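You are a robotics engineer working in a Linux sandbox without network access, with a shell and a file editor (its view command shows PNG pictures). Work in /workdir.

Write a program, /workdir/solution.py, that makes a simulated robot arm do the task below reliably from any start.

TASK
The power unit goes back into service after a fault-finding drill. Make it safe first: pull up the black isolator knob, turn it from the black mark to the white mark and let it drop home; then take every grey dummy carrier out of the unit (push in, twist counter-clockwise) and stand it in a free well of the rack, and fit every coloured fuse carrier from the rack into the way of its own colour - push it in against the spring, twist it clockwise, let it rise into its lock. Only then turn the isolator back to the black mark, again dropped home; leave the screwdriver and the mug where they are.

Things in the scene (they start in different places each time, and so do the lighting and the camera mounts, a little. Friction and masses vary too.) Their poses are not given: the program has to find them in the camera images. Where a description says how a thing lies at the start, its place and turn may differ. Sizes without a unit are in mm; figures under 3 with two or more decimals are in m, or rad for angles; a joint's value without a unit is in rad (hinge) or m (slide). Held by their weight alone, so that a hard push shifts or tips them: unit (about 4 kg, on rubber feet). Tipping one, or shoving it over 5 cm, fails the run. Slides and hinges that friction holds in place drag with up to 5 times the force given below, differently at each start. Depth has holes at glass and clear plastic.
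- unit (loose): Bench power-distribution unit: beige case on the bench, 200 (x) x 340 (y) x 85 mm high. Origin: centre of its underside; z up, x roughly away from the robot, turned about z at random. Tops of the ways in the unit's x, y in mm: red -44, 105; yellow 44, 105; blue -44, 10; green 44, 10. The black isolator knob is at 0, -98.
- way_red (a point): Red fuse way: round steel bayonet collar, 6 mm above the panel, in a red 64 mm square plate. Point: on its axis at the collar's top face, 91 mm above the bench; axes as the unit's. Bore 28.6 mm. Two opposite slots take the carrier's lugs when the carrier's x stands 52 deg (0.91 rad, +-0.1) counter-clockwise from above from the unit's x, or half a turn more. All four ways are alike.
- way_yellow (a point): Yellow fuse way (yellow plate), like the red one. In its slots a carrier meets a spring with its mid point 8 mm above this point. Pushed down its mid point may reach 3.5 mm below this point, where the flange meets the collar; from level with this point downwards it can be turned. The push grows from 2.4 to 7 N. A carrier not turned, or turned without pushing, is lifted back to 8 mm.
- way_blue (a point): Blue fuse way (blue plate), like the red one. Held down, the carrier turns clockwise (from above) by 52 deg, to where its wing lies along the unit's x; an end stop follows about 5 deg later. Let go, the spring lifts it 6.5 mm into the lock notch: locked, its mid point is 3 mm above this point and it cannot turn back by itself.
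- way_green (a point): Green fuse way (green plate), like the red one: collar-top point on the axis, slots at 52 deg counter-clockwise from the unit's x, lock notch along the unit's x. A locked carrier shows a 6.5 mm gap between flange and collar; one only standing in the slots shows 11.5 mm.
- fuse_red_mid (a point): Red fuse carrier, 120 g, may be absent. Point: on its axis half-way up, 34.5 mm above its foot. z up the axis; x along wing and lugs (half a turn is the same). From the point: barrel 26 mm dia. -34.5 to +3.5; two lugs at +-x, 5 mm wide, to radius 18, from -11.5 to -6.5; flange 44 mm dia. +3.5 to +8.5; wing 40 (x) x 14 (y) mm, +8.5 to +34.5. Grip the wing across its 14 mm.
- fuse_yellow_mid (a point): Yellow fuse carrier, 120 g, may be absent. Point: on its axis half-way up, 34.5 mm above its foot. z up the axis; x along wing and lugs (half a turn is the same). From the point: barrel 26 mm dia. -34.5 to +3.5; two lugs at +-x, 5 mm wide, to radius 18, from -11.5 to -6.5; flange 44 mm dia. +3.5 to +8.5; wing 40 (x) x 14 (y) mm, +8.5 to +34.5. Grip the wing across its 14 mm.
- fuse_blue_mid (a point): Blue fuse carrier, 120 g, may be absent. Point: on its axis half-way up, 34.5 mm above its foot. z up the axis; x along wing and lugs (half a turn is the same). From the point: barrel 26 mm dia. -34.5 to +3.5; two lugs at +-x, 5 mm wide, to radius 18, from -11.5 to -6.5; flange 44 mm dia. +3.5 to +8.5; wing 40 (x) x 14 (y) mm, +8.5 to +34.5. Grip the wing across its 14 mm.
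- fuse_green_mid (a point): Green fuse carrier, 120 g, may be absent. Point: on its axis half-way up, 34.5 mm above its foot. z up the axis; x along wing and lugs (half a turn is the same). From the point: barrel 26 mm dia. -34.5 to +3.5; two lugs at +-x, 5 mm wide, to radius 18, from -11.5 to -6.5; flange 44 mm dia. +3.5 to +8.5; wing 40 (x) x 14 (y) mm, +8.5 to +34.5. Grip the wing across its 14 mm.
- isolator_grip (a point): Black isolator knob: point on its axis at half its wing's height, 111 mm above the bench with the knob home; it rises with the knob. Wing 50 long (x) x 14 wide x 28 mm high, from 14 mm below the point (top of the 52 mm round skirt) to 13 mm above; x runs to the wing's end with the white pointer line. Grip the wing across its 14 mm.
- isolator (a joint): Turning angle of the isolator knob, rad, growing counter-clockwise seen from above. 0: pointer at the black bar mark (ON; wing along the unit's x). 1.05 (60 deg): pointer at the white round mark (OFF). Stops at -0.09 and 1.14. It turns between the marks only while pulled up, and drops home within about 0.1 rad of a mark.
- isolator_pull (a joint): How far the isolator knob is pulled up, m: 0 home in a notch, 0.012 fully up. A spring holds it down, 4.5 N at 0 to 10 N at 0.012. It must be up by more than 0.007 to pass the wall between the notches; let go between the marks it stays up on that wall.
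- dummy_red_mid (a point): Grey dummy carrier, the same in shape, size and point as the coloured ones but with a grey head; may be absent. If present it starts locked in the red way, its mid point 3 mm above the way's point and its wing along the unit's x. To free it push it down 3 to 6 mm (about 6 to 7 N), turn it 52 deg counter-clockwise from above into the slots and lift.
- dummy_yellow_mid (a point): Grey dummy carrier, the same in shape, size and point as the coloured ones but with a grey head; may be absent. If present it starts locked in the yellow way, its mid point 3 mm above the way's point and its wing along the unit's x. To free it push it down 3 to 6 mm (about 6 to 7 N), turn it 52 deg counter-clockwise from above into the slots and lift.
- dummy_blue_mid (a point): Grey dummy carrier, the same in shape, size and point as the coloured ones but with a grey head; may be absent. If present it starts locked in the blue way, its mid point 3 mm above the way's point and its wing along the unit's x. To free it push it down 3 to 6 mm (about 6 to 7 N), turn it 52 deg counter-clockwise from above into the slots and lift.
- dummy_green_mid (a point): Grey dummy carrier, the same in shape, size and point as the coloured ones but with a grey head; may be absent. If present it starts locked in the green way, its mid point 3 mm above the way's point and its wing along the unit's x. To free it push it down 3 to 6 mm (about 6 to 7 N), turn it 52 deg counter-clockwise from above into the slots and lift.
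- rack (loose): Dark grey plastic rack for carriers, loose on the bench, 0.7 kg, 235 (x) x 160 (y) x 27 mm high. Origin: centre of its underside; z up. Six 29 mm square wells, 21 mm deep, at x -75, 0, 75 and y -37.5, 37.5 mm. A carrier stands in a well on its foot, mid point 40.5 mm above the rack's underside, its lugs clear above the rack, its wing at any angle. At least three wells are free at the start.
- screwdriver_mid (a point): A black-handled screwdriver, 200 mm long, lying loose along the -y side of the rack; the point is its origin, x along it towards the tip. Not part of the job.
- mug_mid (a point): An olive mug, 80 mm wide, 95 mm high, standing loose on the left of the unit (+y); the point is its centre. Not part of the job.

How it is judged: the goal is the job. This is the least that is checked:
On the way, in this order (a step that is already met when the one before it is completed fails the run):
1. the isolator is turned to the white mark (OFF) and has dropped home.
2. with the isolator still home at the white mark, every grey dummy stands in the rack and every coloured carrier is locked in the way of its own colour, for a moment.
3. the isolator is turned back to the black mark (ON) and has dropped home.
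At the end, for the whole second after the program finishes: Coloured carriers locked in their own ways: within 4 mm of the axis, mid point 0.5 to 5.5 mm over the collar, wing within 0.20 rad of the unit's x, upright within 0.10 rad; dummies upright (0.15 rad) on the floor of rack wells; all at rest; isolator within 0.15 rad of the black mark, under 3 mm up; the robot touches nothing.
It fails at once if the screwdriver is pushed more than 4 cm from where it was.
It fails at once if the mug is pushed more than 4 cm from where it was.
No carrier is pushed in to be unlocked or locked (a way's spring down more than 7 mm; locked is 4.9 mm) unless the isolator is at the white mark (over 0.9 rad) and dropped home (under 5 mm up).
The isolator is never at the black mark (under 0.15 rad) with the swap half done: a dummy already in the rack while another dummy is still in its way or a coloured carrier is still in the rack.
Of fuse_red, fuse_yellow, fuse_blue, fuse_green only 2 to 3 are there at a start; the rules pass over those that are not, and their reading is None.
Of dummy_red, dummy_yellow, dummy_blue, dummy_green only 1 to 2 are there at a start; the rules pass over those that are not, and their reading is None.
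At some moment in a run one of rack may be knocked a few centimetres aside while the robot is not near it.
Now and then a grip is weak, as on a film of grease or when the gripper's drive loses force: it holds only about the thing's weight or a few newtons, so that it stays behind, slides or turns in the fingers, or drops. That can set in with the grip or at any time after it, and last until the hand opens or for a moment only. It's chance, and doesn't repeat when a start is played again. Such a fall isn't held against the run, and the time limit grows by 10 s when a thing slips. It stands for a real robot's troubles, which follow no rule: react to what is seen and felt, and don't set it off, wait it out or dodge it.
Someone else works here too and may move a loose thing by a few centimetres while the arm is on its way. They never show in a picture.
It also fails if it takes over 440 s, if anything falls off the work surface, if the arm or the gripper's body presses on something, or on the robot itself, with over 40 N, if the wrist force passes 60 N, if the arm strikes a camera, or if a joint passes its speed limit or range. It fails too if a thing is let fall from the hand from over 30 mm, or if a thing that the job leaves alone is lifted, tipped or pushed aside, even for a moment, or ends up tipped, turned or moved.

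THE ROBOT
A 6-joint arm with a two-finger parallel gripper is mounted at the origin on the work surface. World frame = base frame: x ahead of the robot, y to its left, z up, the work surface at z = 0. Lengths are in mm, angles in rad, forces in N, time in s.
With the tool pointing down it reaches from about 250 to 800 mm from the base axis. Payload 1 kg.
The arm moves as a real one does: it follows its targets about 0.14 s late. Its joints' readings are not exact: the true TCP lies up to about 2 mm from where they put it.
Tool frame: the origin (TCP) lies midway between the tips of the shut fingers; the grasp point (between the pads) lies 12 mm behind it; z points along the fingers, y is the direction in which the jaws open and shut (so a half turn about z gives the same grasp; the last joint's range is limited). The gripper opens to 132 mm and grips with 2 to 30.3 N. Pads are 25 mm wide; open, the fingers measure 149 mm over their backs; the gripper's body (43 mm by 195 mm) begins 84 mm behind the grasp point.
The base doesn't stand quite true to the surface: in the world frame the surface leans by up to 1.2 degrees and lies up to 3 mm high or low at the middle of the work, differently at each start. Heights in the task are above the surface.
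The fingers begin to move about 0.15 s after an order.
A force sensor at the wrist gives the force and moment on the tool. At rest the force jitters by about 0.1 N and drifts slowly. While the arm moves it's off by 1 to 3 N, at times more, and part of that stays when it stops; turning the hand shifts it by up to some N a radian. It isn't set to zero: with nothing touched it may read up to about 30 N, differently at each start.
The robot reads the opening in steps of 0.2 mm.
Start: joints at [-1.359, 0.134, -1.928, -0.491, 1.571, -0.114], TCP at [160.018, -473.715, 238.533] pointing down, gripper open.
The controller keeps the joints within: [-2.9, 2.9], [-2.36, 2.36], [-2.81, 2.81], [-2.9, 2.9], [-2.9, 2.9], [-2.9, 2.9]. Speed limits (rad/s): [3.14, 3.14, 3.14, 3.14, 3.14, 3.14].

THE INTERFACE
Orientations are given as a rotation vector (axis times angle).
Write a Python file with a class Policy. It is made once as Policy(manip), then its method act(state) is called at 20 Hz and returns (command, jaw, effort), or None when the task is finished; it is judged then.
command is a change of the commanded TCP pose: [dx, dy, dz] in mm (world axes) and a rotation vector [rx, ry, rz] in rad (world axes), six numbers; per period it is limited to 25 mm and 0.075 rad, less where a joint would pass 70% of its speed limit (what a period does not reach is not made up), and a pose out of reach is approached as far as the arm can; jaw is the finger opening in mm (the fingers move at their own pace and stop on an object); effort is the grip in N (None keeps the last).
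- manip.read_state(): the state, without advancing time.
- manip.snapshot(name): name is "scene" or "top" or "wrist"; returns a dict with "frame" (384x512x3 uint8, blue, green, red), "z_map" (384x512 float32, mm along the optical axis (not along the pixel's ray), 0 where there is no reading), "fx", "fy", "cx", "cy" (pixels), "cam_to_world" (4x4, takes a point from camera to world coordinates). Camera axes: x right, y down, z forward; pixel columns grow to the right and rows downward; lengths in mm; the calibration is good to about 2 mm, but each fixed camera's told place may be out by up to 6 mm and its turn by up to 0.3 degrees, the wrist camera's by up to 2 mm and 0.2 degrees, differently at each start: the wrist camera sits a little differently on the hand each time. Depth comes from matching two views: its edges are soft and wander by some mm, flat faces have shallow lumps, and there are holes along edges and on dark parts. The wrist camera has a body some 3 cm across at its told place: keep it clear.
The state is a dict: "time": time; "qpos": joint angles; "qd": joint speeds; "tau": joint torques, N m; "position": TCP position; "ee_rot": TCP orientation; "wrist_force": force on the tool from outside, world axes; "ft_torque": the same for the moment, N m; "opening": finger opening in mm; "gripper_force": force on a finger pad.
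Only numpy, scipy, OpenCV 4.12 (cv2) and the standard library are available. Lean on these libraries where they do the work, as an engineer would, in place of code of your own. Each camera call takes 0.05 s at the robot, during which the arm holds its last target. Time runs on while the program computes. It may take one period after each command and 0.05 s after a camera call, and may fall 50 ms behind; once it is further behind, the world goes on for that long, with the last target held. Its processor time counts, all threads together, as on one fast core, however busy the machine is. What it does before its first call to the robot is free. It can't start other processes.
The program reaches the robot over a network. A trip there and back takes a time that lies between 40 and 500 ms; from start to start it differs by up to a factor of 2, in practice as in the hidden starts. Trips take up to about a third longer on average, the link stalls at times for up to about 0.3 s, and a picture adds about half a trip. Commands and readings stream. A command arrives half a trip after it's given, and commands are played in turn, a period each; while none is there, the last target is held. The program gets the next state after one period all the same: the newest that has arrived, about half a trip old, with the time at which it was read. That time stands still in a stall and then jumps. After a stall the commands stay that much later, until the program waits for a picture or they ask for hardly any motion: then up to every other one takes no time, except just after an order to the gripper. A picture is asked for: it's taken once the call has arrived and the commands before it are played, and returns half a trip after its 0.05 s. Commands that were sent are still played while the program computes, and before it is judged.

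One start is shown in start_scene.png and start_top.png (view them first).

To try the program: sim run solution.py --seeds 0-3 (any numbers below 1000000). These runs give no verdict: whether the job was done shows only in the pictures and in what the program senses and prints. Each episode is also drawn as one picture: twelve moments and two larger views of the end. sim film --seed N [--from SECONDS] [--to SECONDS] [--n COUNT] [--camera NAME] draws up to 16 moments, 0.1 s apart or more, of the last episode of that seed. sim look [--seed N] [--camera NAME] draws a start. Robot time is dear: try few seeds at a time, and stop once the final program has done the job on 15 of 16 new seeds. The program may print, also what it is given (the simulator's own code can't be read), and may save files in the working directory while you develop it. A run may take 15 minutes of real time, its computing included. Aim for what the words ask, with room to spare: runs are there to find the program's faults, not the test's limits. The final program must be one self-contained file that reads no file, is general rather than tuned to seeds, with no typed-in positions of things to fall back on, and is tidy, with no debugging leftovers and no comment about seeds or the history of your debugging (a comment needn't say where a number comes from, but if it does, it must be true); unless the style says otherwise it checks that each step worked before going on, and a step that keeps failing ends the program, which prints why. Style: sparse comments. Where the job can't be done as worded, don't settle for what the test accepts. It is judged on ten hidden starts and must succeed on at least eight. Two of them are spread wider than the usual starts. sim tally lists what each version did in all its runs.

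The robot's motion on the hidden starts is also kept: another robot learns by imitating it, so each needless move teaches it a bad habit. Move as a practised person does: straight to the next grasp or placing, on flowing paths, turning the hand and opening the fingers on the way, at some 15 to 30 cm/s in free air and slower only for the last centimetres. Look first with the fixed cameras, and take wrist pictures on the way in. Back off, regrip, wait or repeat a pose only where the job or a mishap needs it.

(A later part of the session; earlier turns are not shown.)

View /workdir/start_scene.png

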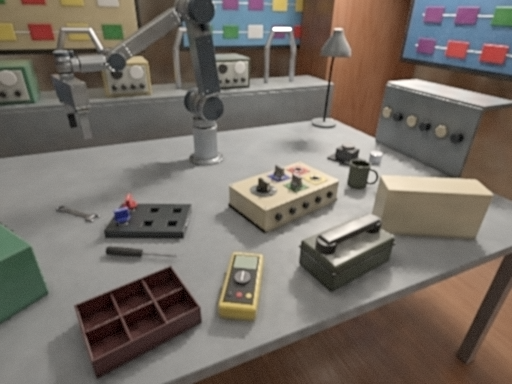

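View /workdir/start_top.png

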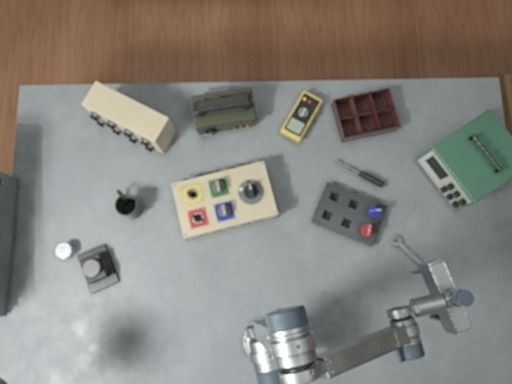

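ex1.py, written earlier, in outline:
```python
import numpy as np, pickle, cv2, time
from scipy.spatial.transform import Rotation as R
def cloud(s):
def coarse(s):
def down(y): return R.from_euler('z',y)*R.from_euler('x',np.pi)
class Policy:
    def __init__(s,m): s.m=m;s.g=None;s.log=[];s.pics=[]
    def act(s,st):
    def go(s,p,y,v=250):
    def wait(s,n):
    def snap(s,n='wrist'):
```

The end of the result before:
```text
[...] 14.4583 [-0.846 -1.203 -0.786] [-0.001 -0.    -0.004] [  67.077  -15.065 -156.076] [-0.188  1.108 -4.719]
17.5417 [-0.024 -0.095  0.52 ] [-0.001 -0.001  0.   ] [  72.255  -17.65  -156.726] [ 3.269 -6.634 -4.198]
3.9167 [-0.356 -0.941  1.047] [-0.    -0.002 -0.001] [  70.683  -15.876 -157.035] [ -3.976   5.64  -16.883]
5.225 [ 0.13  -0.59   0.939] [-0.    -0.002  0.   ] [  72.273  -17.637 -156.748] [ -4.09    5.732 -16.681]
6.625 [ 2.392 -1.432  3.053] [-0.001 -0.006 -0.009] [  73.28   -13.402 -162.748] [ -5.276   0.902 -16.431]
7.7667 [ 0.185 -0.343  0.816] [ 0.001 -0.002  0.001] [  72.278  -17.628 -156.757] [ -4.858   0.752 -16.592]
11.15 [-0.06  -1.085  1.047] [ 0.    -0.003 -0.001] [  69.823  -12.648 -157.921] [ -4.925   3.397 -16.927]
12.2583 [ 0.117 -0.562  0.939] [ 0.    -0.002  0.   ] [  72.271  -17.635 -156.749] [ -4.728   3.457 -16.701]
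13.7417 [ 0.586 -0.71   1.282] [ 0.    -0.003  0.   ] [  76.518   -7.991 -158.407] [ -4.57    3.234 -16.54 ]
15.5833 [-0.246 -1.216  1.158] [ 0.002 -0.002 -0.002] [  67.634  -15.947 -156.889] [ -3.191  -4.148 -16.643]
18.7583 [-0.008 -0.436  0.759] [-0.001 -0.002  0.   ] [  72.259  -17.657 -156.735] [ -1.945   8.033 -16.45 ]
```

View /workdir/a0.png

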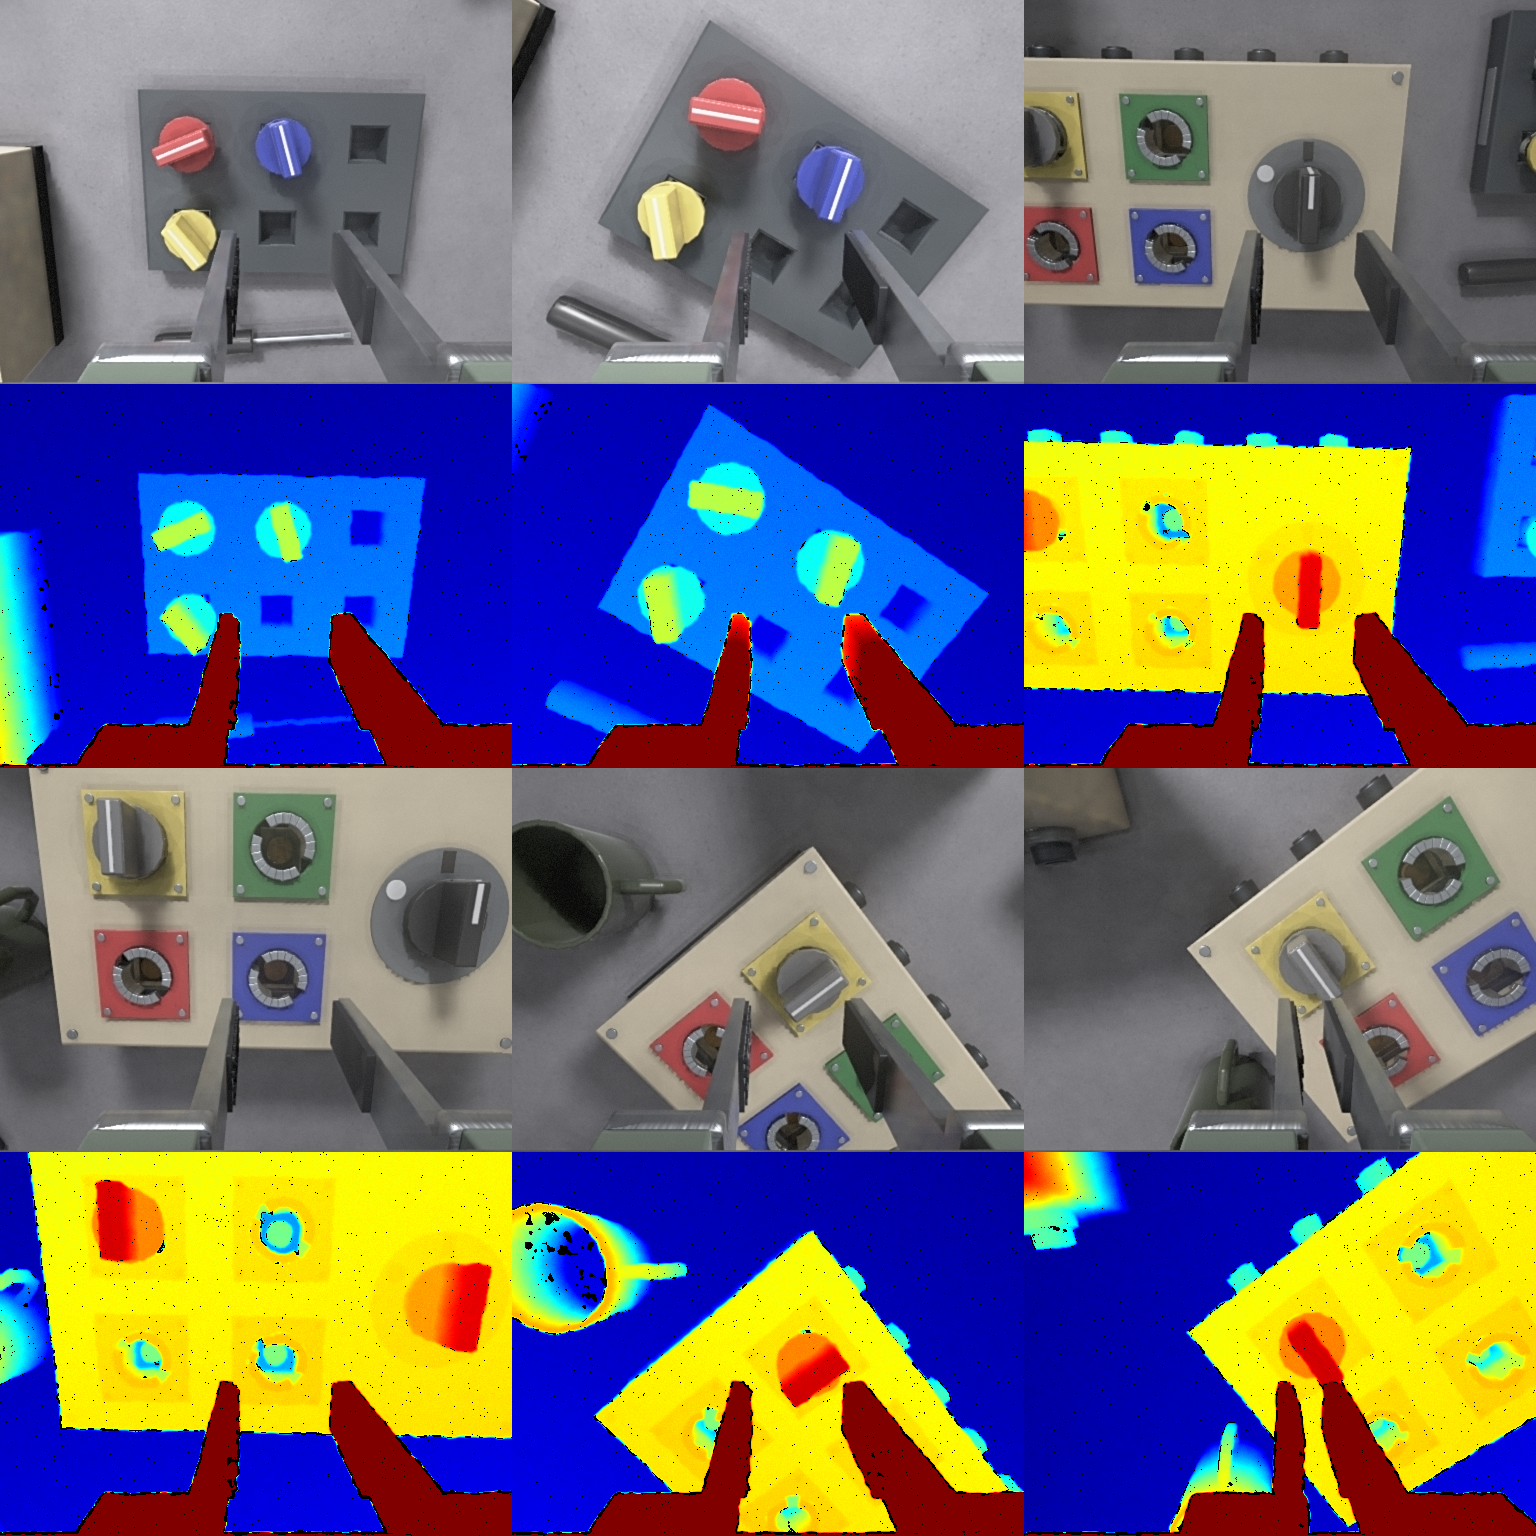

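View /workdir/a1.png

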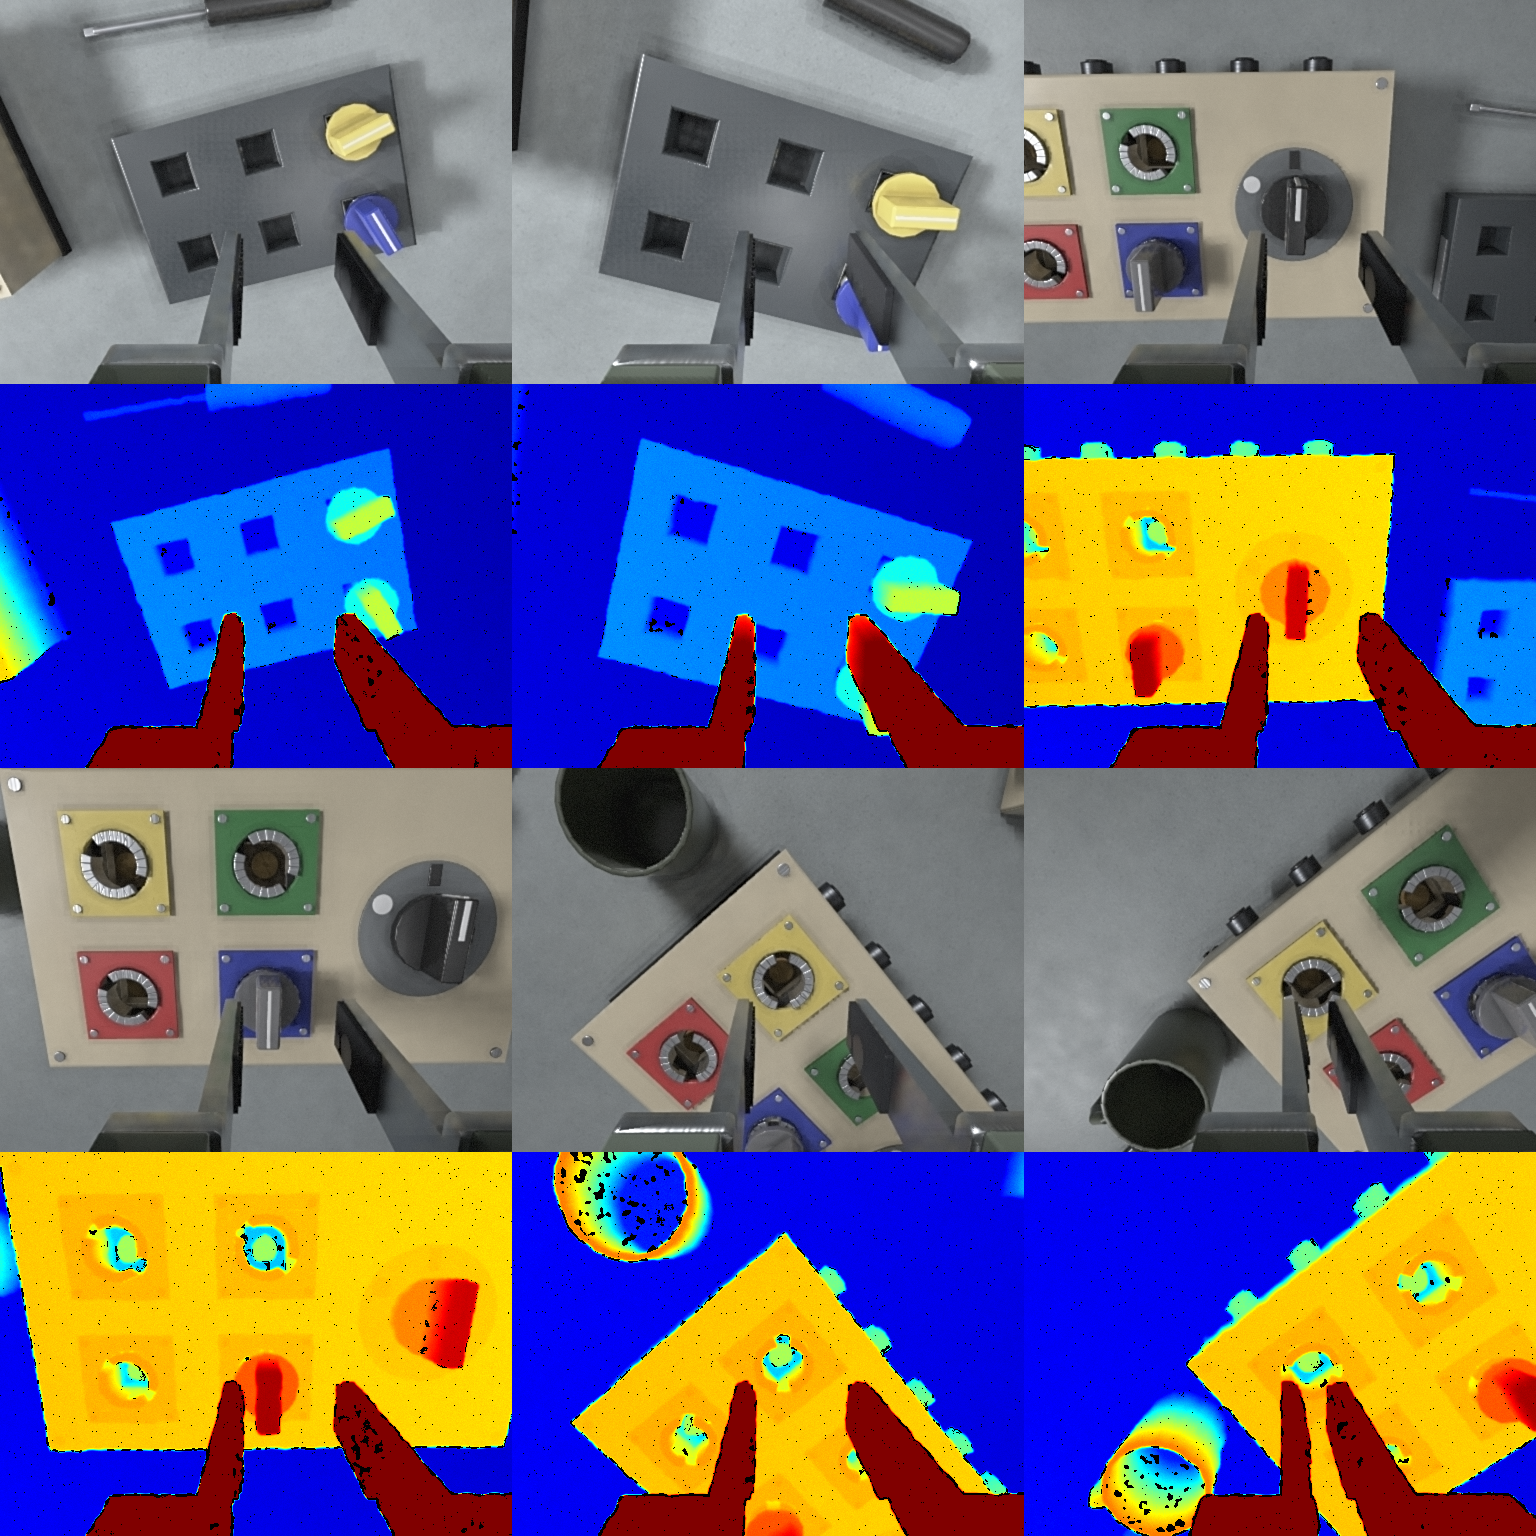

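```bash
cd /workdir; cat > v4.py <<'E'
import pickle,glob,numpy as np,cv2
from scipy.spatial.transform import Rotation as R
from ex1 import cloud
np.set_printoptions(precision=4,suppress=True,linewidth=150)
def plane(P,z0,ok):
    m=ok&(abs(P[...,2]-z0)<12)
    c=np.array([0,0,np.median(P[m][:,2])]);m=ok&(abs(P[...,2]-c[2])<4)
    for t in (2,1,.8,.8):
        A=np.c_[P[m][:,:2],np.ones(m.sum())];c=np.linalg.lstsq(A,P[m][:,2],rcond=None)[0]
        H=P[...,2]-P[...,:2]@c[:2]-c[2];m=ok&(abs(H)<t)
    return c,H,m
ims=[]
for j,f in enumerate(sorted(glob.glob('data/ex1_*'))):
    log,pics=pickle.load(open(f,'rb'))
    for i,k in enumerate(pics[1:],1):
        P=cloud(k);ok=k['z_map']>0
        c0,H0,m0=plane(P,3,ok);c,H,m=plane(P,30 if i<5 else 88,ok)
        xy=np.array([490,-165] if i<5 else [460,230])
        print(i,c0[:2],c0[:2]@xy+c0[2],c[:2],c[:2]@xy+c[2],np.median(H0[m]),H[m].std())
        if i in(2,7):
            h=cv2.applyColorMap(np.clip((H+3)*25,0,255).astype('u1'),cv2.COLORMAP_JET);ims.append(h)
    k=pics[6]
    cv2.imwrite('b%d.png'%j,np.hstack([cv2.resize(k['frame'][120:384,190:420],None,fx=3.5,fy=3.5,interpolation=cv2.INTER_CUBIC),cv2.resize(pics[7]['frame'][0:264,190:420],None,fx=3.5,fy=3.5,interpolation=cv2.INTER_CUBIC)]))
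cv2.imwrite('a.png',np.vstack([np.hstack(ims[:2]),np.hstack(ims[2:])]))
E
python3 v4.py
```

View /workdir/a.png

View /workdir/b0.png

```text
1 [-0.0237 -0.0024] 0.04440153905014377 [-0.0231 -0.0025] 27.066530272641483 27.046913798358354 0.42513089212729493
2 [-0.0237 -0.0024] 0.06578662590768758 [-0.0227 -0.0025] 27.081932330849227 27.06484201133883 0.42634855663311594
3 [-0.0242 -0.0026] 0.23778510682279297 [-0.0225 -0.0029] 27.223670498262035 27.069602294695876 0.42107912542455134
4 [-0.0242 -0.0027] 0.250921589446893 [-0.0226 -0.0029] 27.231765221473033 27.05030335963942 0.42162247479937687
5 [-0.0213 -0.0056] -0.6236334627552758 [-0.0218 -0.004 ] 85.14125663269225 85.58560346072514 0.4241153128052673
6 [-0.0213 -0.0055] -0.6175173813447916 [-0.0218 -0.0039] 85.16201211893629 85.59743859999618 0.42394800304622743
7 [-0.0194 -0.0065] -0.09269660320391004 [-0.0194 -0.0064] 85.4329000975049 85.44551167940192 0.42057928219532403
8 [-0.0202 -0.0071] 0.6331200995571074 [-0.0208 -0.0073] 86.24180980143151 85.53621047666239 0.420159363228984
9 [-0.0189 -0.0069] 0.6448400360674267 [-0.0187 -0.0069] 86.25265714849421 85.53560241728087 0.4210732958186562
1 [-0.0073  0.0122] 0.5848400213115301 [-0.008   0.0118] 27.599827074623015 27.03852599016919 0.42312297536204774
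2 [-0.0073  0.0121] 0.6001222800179908 [-0.0083  0.0118] 27.605281421679734 27.0345483717994 0.42699701168542414
3 [-0.0089  0.0117] 0.6985746058263445 [-0.0099  0.0114] 27.707148159612327 27.037467243193497 0.4204637316515351
4 [-0.0091  0.0116] 0.6907765967746382 [-0.0105  0.0114] 27.685486487598755 27.0285455795476 0.4210780878847088
5 [-0.0059  0.0087] 4.981426536903257 [-0.0061  0.009 ] 90.54437190868788 85.48695069472848 0.42413761863649907
6 [-0.0059  0.0086] 5.006754622797384 [-0.0063  0.0089] 90.56971164042442 85.48566267895623 0.42481690474113837
7 [-0.0046  0.0078] 4.996886733387001 [-0.0049  0.0079] 90.4950063128491 85.44071939439924 0.42201585928613805
8 [-0.0056  0.0058] 5.813957352627785 [-0.0067  0.0041] 91.51021571188552 85.48377976584999 0.41735845972199753
9 [-0.0018  0.0073] 5.64781021363724 [-0.0024  0.0068] 91.17116801780666 85.43616576009875 0.4200776051077873
```

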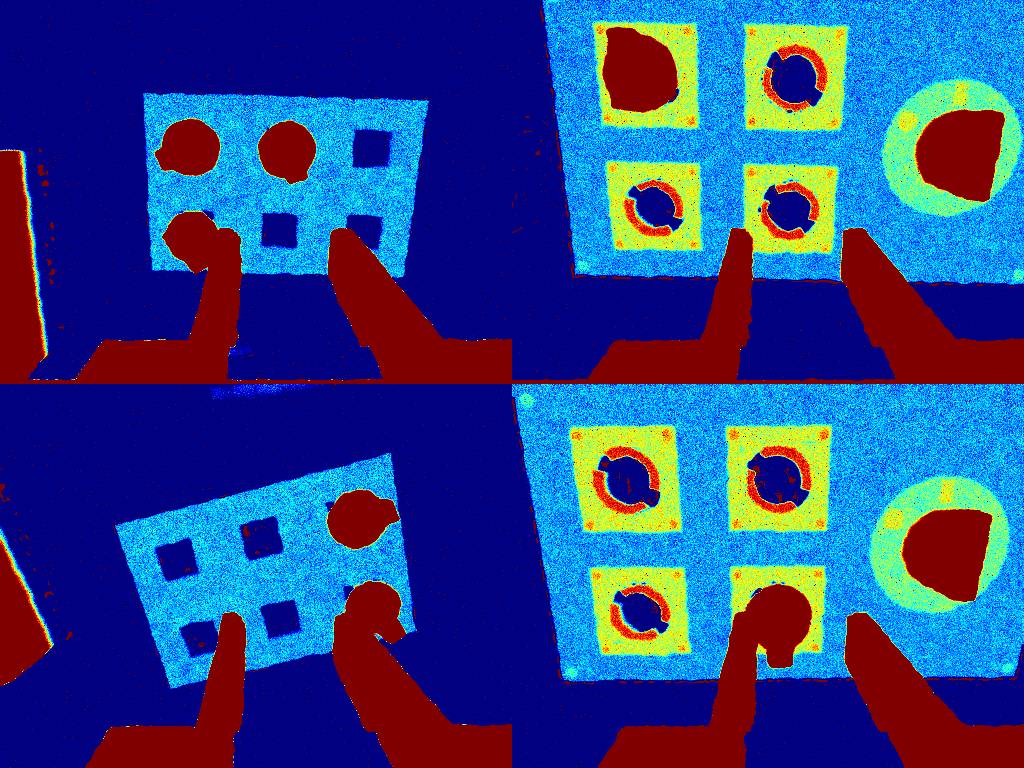

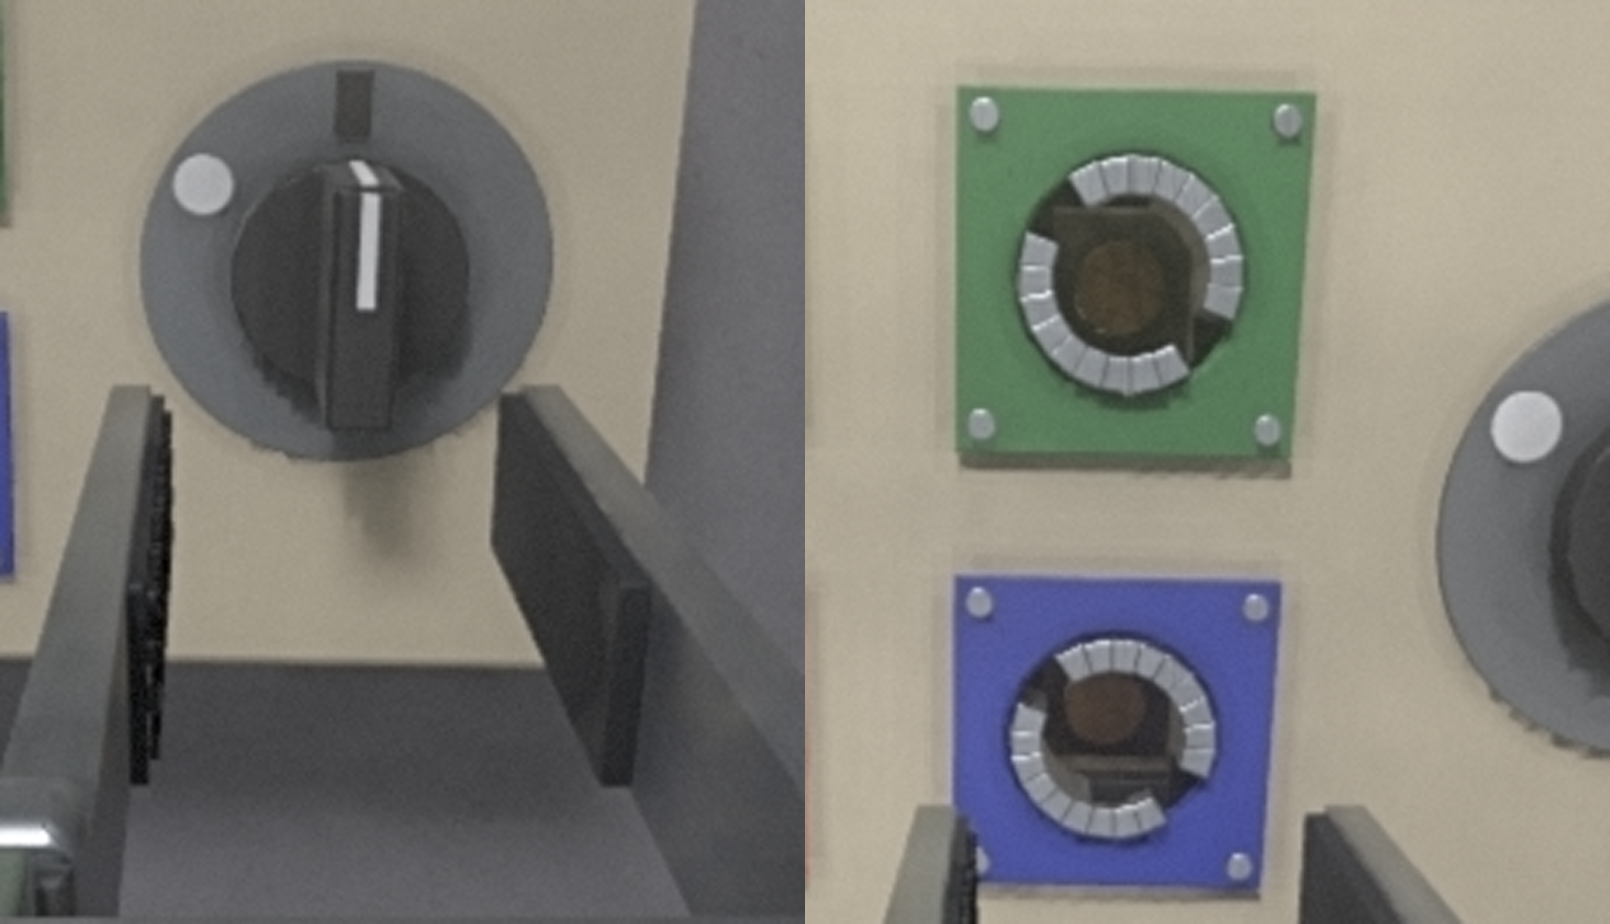

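```bash
cd /workdir; python3 -c "import matplotlib; print(matplotlib.__version__)"; cat > v5.py <<'E'
import pickle,glob,numpy as np,cv2
from scipy.spatial.transform import Rotation as R
from ex1 import cloud
np.set_printoptions(precision=2,suppress=True,linewidth=170)
ims=[]
for j,f in enumerate(sorted(glob.glob('data/ex1_*'))):
    log,pics=pickle.load(open(f,'rb'))
    k=pics[6];st=k['st'];Q=(cloud(k)-st['position'])@R.from_rotvec(st['ee_rot']).as_matrix()
    print(st['opening'])
    q=Q[(k['z_map']>0)&(Q[...,2]<5)]
    im=np.full((800,1600,3),255,'u1')
    for p in q:
        c=(255,0,0) if p[1]<0 else (0,0,255)
        cv2.circle(im,(int(400+p[1]*8),int(700+p[2]*8)),0,c);cv2.circle(im,(int(1100+p[0]*8),int(700+p[2]*8)),0,c)
    for t in range(-80,81,10):
        cv2.line(im,(0,700+t*8),(1600,700+t*8),(200,200,200))
        if abs(t)<=40:
          for o in(400,1100):cv2.line(im,(o+t*8,0),(o+t*8,800),(200,200,200) if t else (0,0,0))
    ims.append(im)
    if j==1:
        for st,p,r in log[50:135]: print('%.2f'%st['time'],p,st['position']-p,st['wrist_force'],st['opening'])
cv2.imwrite('a.png',np.vstack(ims))
E
python3 v5.py
```

View /workdir/a.png

```text
45.018
45.018
3.00 [ 463.2  -163.86  161.21] [-65.19 -63.3   17.24] [ -3.45   5.45 -15.85] 45.018
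3.12 [ 465.27 -161.75  160.69] [-51.16 -49.11  13.9 ] [ -2.24   7.28 -17.12] 45.018
3.16 [ 466.78 -160.21  160.31] [-47.36 -45.18  12.93] [ -3.58   6.89 -17.32] 45.018
3.16 [ 467.71 -159.26  160.08] [-48.28 -46.12  13.16] [ -3.58   6.89 -17.32] 45.018
3.20 [ 468.02 -158.95  160.  ] [-43.5  -41.2   11.94] [ -3.58   6.15 -16.68] 45.018
3.95 [ 468.02 -158.95  160.  ] [-0.26 -0.91  1.04] [ -4.06   5.7  -16.64] 45.018
4.00 [ 468.02 -158.95  160.  ] [-0.18 -0.88  1.03] [ -4.37   5.78 -16.65] 45.018
4.05 [ 468.02 -158.95  160.  ] [-0.12 -0.87  1.03] [ -4.11   5.58 -16.64] 45.018
4.15 [ 468.02 -158.95  160.  ] [-0.02 -0.78  1.01] [ -4.26   5.77 -16.48] 45.018
4.20 [ 468.02 -158.95  160.  ] [ 0.01 -0.75  0.99] [ -4.08   5.67 -16.39] 45.018
4.27 [ 468.02 -158.95  160.  ] [ 0.04 -0.71  0.97] [ -4.02   5.62 -16.49] 45.018
4.32 [ 468.02 -158.95  160.  ] [ 0.06 -0.68  0.96] [ -4.01   5.81 -16.57] 45.018
4.37 [ 468.02 -158.95  160.  ] [ 0.08 -0.65  0.96] [ -4.07   5.73 -16.67] 45.018
4.39 [ 468.02 -158.95  160.  ] [ 0.09 -0.64  0.95] [ -4.05   5.58 -16.59] 45.018
4.44 [ 468.02 -158.95  160.  ] [ 0.1  -0.63  0.95] [ -3.93   5.59 -16.59] 45.018
5.28 [ 468.02 -158.95  159.24] [ 0.13 -0.59  1.7 ] [ -3.98   5.64 -16.64] 45.018
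5.33 [ 468.02 -158.95  157.08] [ 0.13 -0.59  3.85] [ -4.12   5.54 -16.44] 45.018
5.38 [ 468.02 -158.95  153.76] [ 0.13 -0.59  7.18] [ -3.91   5.67 -16.49] 45.018
5.43 [ 468.02 -158.95  149.48] [ 0.13 -0.59 11.46] [ -4.08   5.75 -16.71] 45.018
5.48 [ 468.02 -158.95  144.44] [ 0.13 -0.59 16.5 ] [ -4.04   5.69 -16.57] 45.018
5.53 [ 468.02 -158.95  138.88] [ 0.13 -0.59 22.06] [ -4.07   5.56 -16.78] 45.018
5.58 [ 468.02 -158.95  133.  ] [ 0.13 -0.59 27.95] [ -4.01   5.66 -16.83] 45.018
5.58 [ 468.02 -158.95  127.  ] [ 0.13 -0.59 33.94] [ -4.01   5.66 -16.83] 45.018
5.61 [ 468.02 -158.95  121.12] [ 0.13 -0.59 39.82] [ -3.99   5.69 -16.46] 45.018
5.66 [ 468.02 -158.95  115.56] [ 0.13 -0.59 45.38] [ -3.9    5.63 -16.63] 45.018
5.71 [ 468.02 -158.95  110.52] [ 0.13 -0.59 50.41] [ -4.03   5.6  -16.52] 45.018
5.85 [ 468.02 -158.95  106.24] [ 0.96 -0.98 54.32] [ -4.03   5.4  -16.6 ] 45.018
5.88 [ 468.02 -158.95  102.92] [ 1.39 -1.19 57.27] [ -3.89   4.98 -15.85] 45.018
5.88 [ 468.02 -158.95  100.76] [ 1.56 -1.27 59.26] [ -4.09   4.78 -15.55] 45.018
5.93 [ 468.02 -158.95  100.  ] [ 2.72 -1.82 58.65] [ -3.05   5.53 -15.23] 45.018
6.67 [ 468.02 -158.95  100.  ] [ 2.18 -1.32  2.73] [ -4.55   0.79 -16.61] 45.018
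6.72 [ 468.02 -158.95  100.  ] [ 1.86 -1.16  2.46] [ -4.81   0.71 -16.25] 45.018
6.77 [ 468.02 -158.95  100.  ] [ 1.52 -0.99  2.19] [ -5.02   0.75 -16.68] 45.018
6.89 [ 468.02 -158.95  100.  ] [ 0.94 -0.71  1.72] [ -4.99   0.78 -16.13] 45.018
6.93 [ 468.02 -158.95  100.  ] [ 0.82 -0.65  1.62] [ -5.01   1.02 -16.3 ] 45.018
6.98 [ 468.02 -158.95  100.  ] [ 0.7  -0.6   1.53] [ -5.09   0.99 -16.39] 45.018
7.03 [ 468.02 -158.95  100.  ] [ 0.61 -0.55  1.46] [ -4.9    0.58 -16.55] 45.018
7.08 [ 468.02 -158.95  100.  ] [ 0.54 -0.51  1.4 ] [ -4.86   0.88 -16.65] 45.018
7.09 [ 468.02 -158.95  100.  ] [ 0.53 -0.51  1.39] [ -5.27   1.05 -16.57] 45.018
7.14 [ 468.02 -158.95  100.  ] [ 0.47 -0.48  1.34] [ -5.04   0.95 -16.29] 45.018
7.82 [ 468.02 -158.95  101.12] [ 0.18 -0.34 -0.31] [ -4.9    0.98 -16.59] 45.018
7.89 [ 468.02 -158.95  104.3 ] [ 0.18 -0.34 -3.49] [ -4.83   0.76 -16.6 ] 45.018
7.94 [ 468.02 -158.95  109.23] [ 0.18 -0.34 -8.42] [ -4.9    0.94 -16.56] 45.018
7.98 [ 468.02 -158.95  115.62] [  0.18  -0.34 -14.82] [ -4.8    0.77 -16.75] 45.018
8.03 [ 468.02 -158.95  123.19] [  0.18  -0.34 -22.39] [ -4.87   0.65 -16.55] 45.018
8.07 [ 468.02 -158.95  131.64] [  0.18  -0.34 -30.83] [ -4.74   0.95 -16.6 ] 45.018
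8.12 [ 468.02 -158.95  140.67] [  0.18  -0.34 -39.86] [ -4.95   0.83 -16.62] 45.018
8.19 [ 468.02 -158.95  150.  ] [  0.18  -0.34 -49.19] [ -4.83   0.87 -16.41] 45.018
8.24 [ 468.02 -158.95  159.33] [  0.18  -0.34 -58.52] [ -4.95   0.85 -16.46] 45.018
8.28 [ 468.02 -158.95  168.36] [  0.18  -0.34 -67.55] [ -4.95   0.79 -16.68] 45.018
8.28 [ 468.02 -158.95  176.81] [  0.18  -0.34 -76.  ] [ -4.95   0.79 -16.68] 45.018
8.32 [ 468.02 -158.95  184.38] [  0.17  -0.34 -83.57] [ -4.81   0.09 -16.14] 45.018
8.38 [ 468.02 -158.95  190.77] [ -0.72   0.08 -90.24] [ -5.06   0.16 -17.27] 45.018
8.43 [ 468.02 -158.95  195.7 ] [ -1.9    0.64 -94.15] [ -5.12   0.71 -16.59] 45.018
8.56 [ 468.02 -158.95  198.88] [ -3.53   1.42 -87.5 ] [ -5.11   0.83 -17.23] 45.018
8.61 [ 468.02 -158.95  200.  ] [ -3.38   1.35 -81.84] [ -5.13   0.58 -18.46] 45.018
8.66 [ 468.06 -158.27  199.98] [ -3.09   0.52 -73.79] [ -4.77  -0.08 -18.23] 45.018
8.71 [ 468.19 -156.31  199.91] [ -2.88  -1.6  -64.95] [ -4.88   1.23 -15.22] 45.018
8.74 [ 468.4  -153.14  199.8 ] [ -2.88  -4.87 -58.78] [ -3.45   3.11 -16.05] 45.018
8.78 [ 468.67 -148.82  199.66] [ -2.94  -9.29 -50.96] [ -2.44   3.69 -16.7 ] 45.018
8.83 [ 469.02 -143.45  199.47] [ -3.04 -14.78 -41.66] [ -4.99   4.16 -17.79] 45.018
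8.88 [ 469.43 -137.08  199.26] [ -3.23 -21.25 -32.69] [ -4.92   4.27 -17.11] 45.018
8.96 [ 469.9  -129.81  199.01] [ -3.39 -28.67 -20.63] [ -4.9    3.48 -16.42] 45.018
9.01 [ 470.42 -121.7   198.74] [ -3.73 -36.87 -13.78] [ -4.     5.02 -15.11] 45.018
9.05 [ 470.99 -112.83  198.44] [ -4.16 -45.8   -9.05] [ -5.06   4.4  -15.72] 45.018
9.10 [ 471.61 -103.28  198.11] [ -4.65 -55.41  -4.91] [ -4.61   5.24 -16.14] 45.018
9.15 [472.26 -93.12 197.77] [ -5.38 -65.54  -2.41] [ -3.54   5.56 -16.06] 45.018
9.19 [472.95 -82.43 197.41] [ -6.27 -76.07  -1.12] [ -3.9    4.67 -16.41] 45.018
9.24 [473.67 -71.29 197.03] [ -7.05 -86.25  -0.07] [ -4.17   5.44 -16.89] 45.018
9.29 [474.41 -59.76 196.64] [ -7.32 -95.95   1.13] [ -3.71   5.05 -17.06] 45.018
9.34 [475.17 -47.94 196.24] [  -7.03 -104.91    2.69] [ -3.52   5.42 -16.76] 45.018
9.39 [475.95 -35.88 195.83] [  -6.43 -112.9     4.47] [ -4.76   4.76 -15.7 ] 45.018
9.44 [476.74 -23.67 195.42] [  -6.37 -119.61    5.54] [ -4.13   5.56 -14.94] 45.018
9.45 [477.53 -11.39 195.  ] [  -7.1  -130.85    5.96] [ -3.72   5.12 -15.45] 45.018
9.55 [478.32   0.9  194.58] [  -7.72 -128.27    5.38] [ -3.61   5.66 -17.19] 45.018
9.60 [479.11  13.1  194.17] [  -8.3  -133.39    5.35] [ -2.69   4.59 -15.07] 45.018
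9.64 [479.88  25.16 193.76] [  -8.78 -140.05    5.56] [ -2.61   3.62 -15.97] 45.018
9.64 [480.65  36.99 193.36] [  -9.54 -151.87    5.96] [ -2.61   3.62 -15.97] 45.018
9.69 [481.39  48.51 192.97] [  -9.71 -156.13    6.2 ] [ -3.55   4.51 -16.52] 45.018
9.74 [482.11  59.66 192.59] [  -9.81 -158.7     6.33] [ -4.14   4.61 -16.56] 45.018
9.85 [482.8   70.35 192.23] [  -9.06 -147.35    5.94] [ -4.54   4.78 -15.79] 45.018
9.90 [483.45  80.51 191.89] [  -8.99 -146.33    5.91] [ -5.5    5.6  -17.25] 45.018
9.96 [484.07  90.06 191.56] [  -8.73 -142.35    5.79] [ -5.57   4.99 -17.69] 45.018
10.01 [484.64  98.93 191.26] [  -8.53 -139.33    5.7 ] [ -5.32   6.09 -18.28] 45.018
10.06 [485.16 107.04 190.99] [  -8.29 -135.36    5.78] [ -4.06   6.28 -16.64] 45.018
Traceback (most recent call last):
  File "<string>", line 1, in <module>
    import matplotlib; print(matplotlib.__version__)
    ^^^^^^^^^^^^^^^^^
ModuleNotFoundError: No module named 'matplotlib'
```

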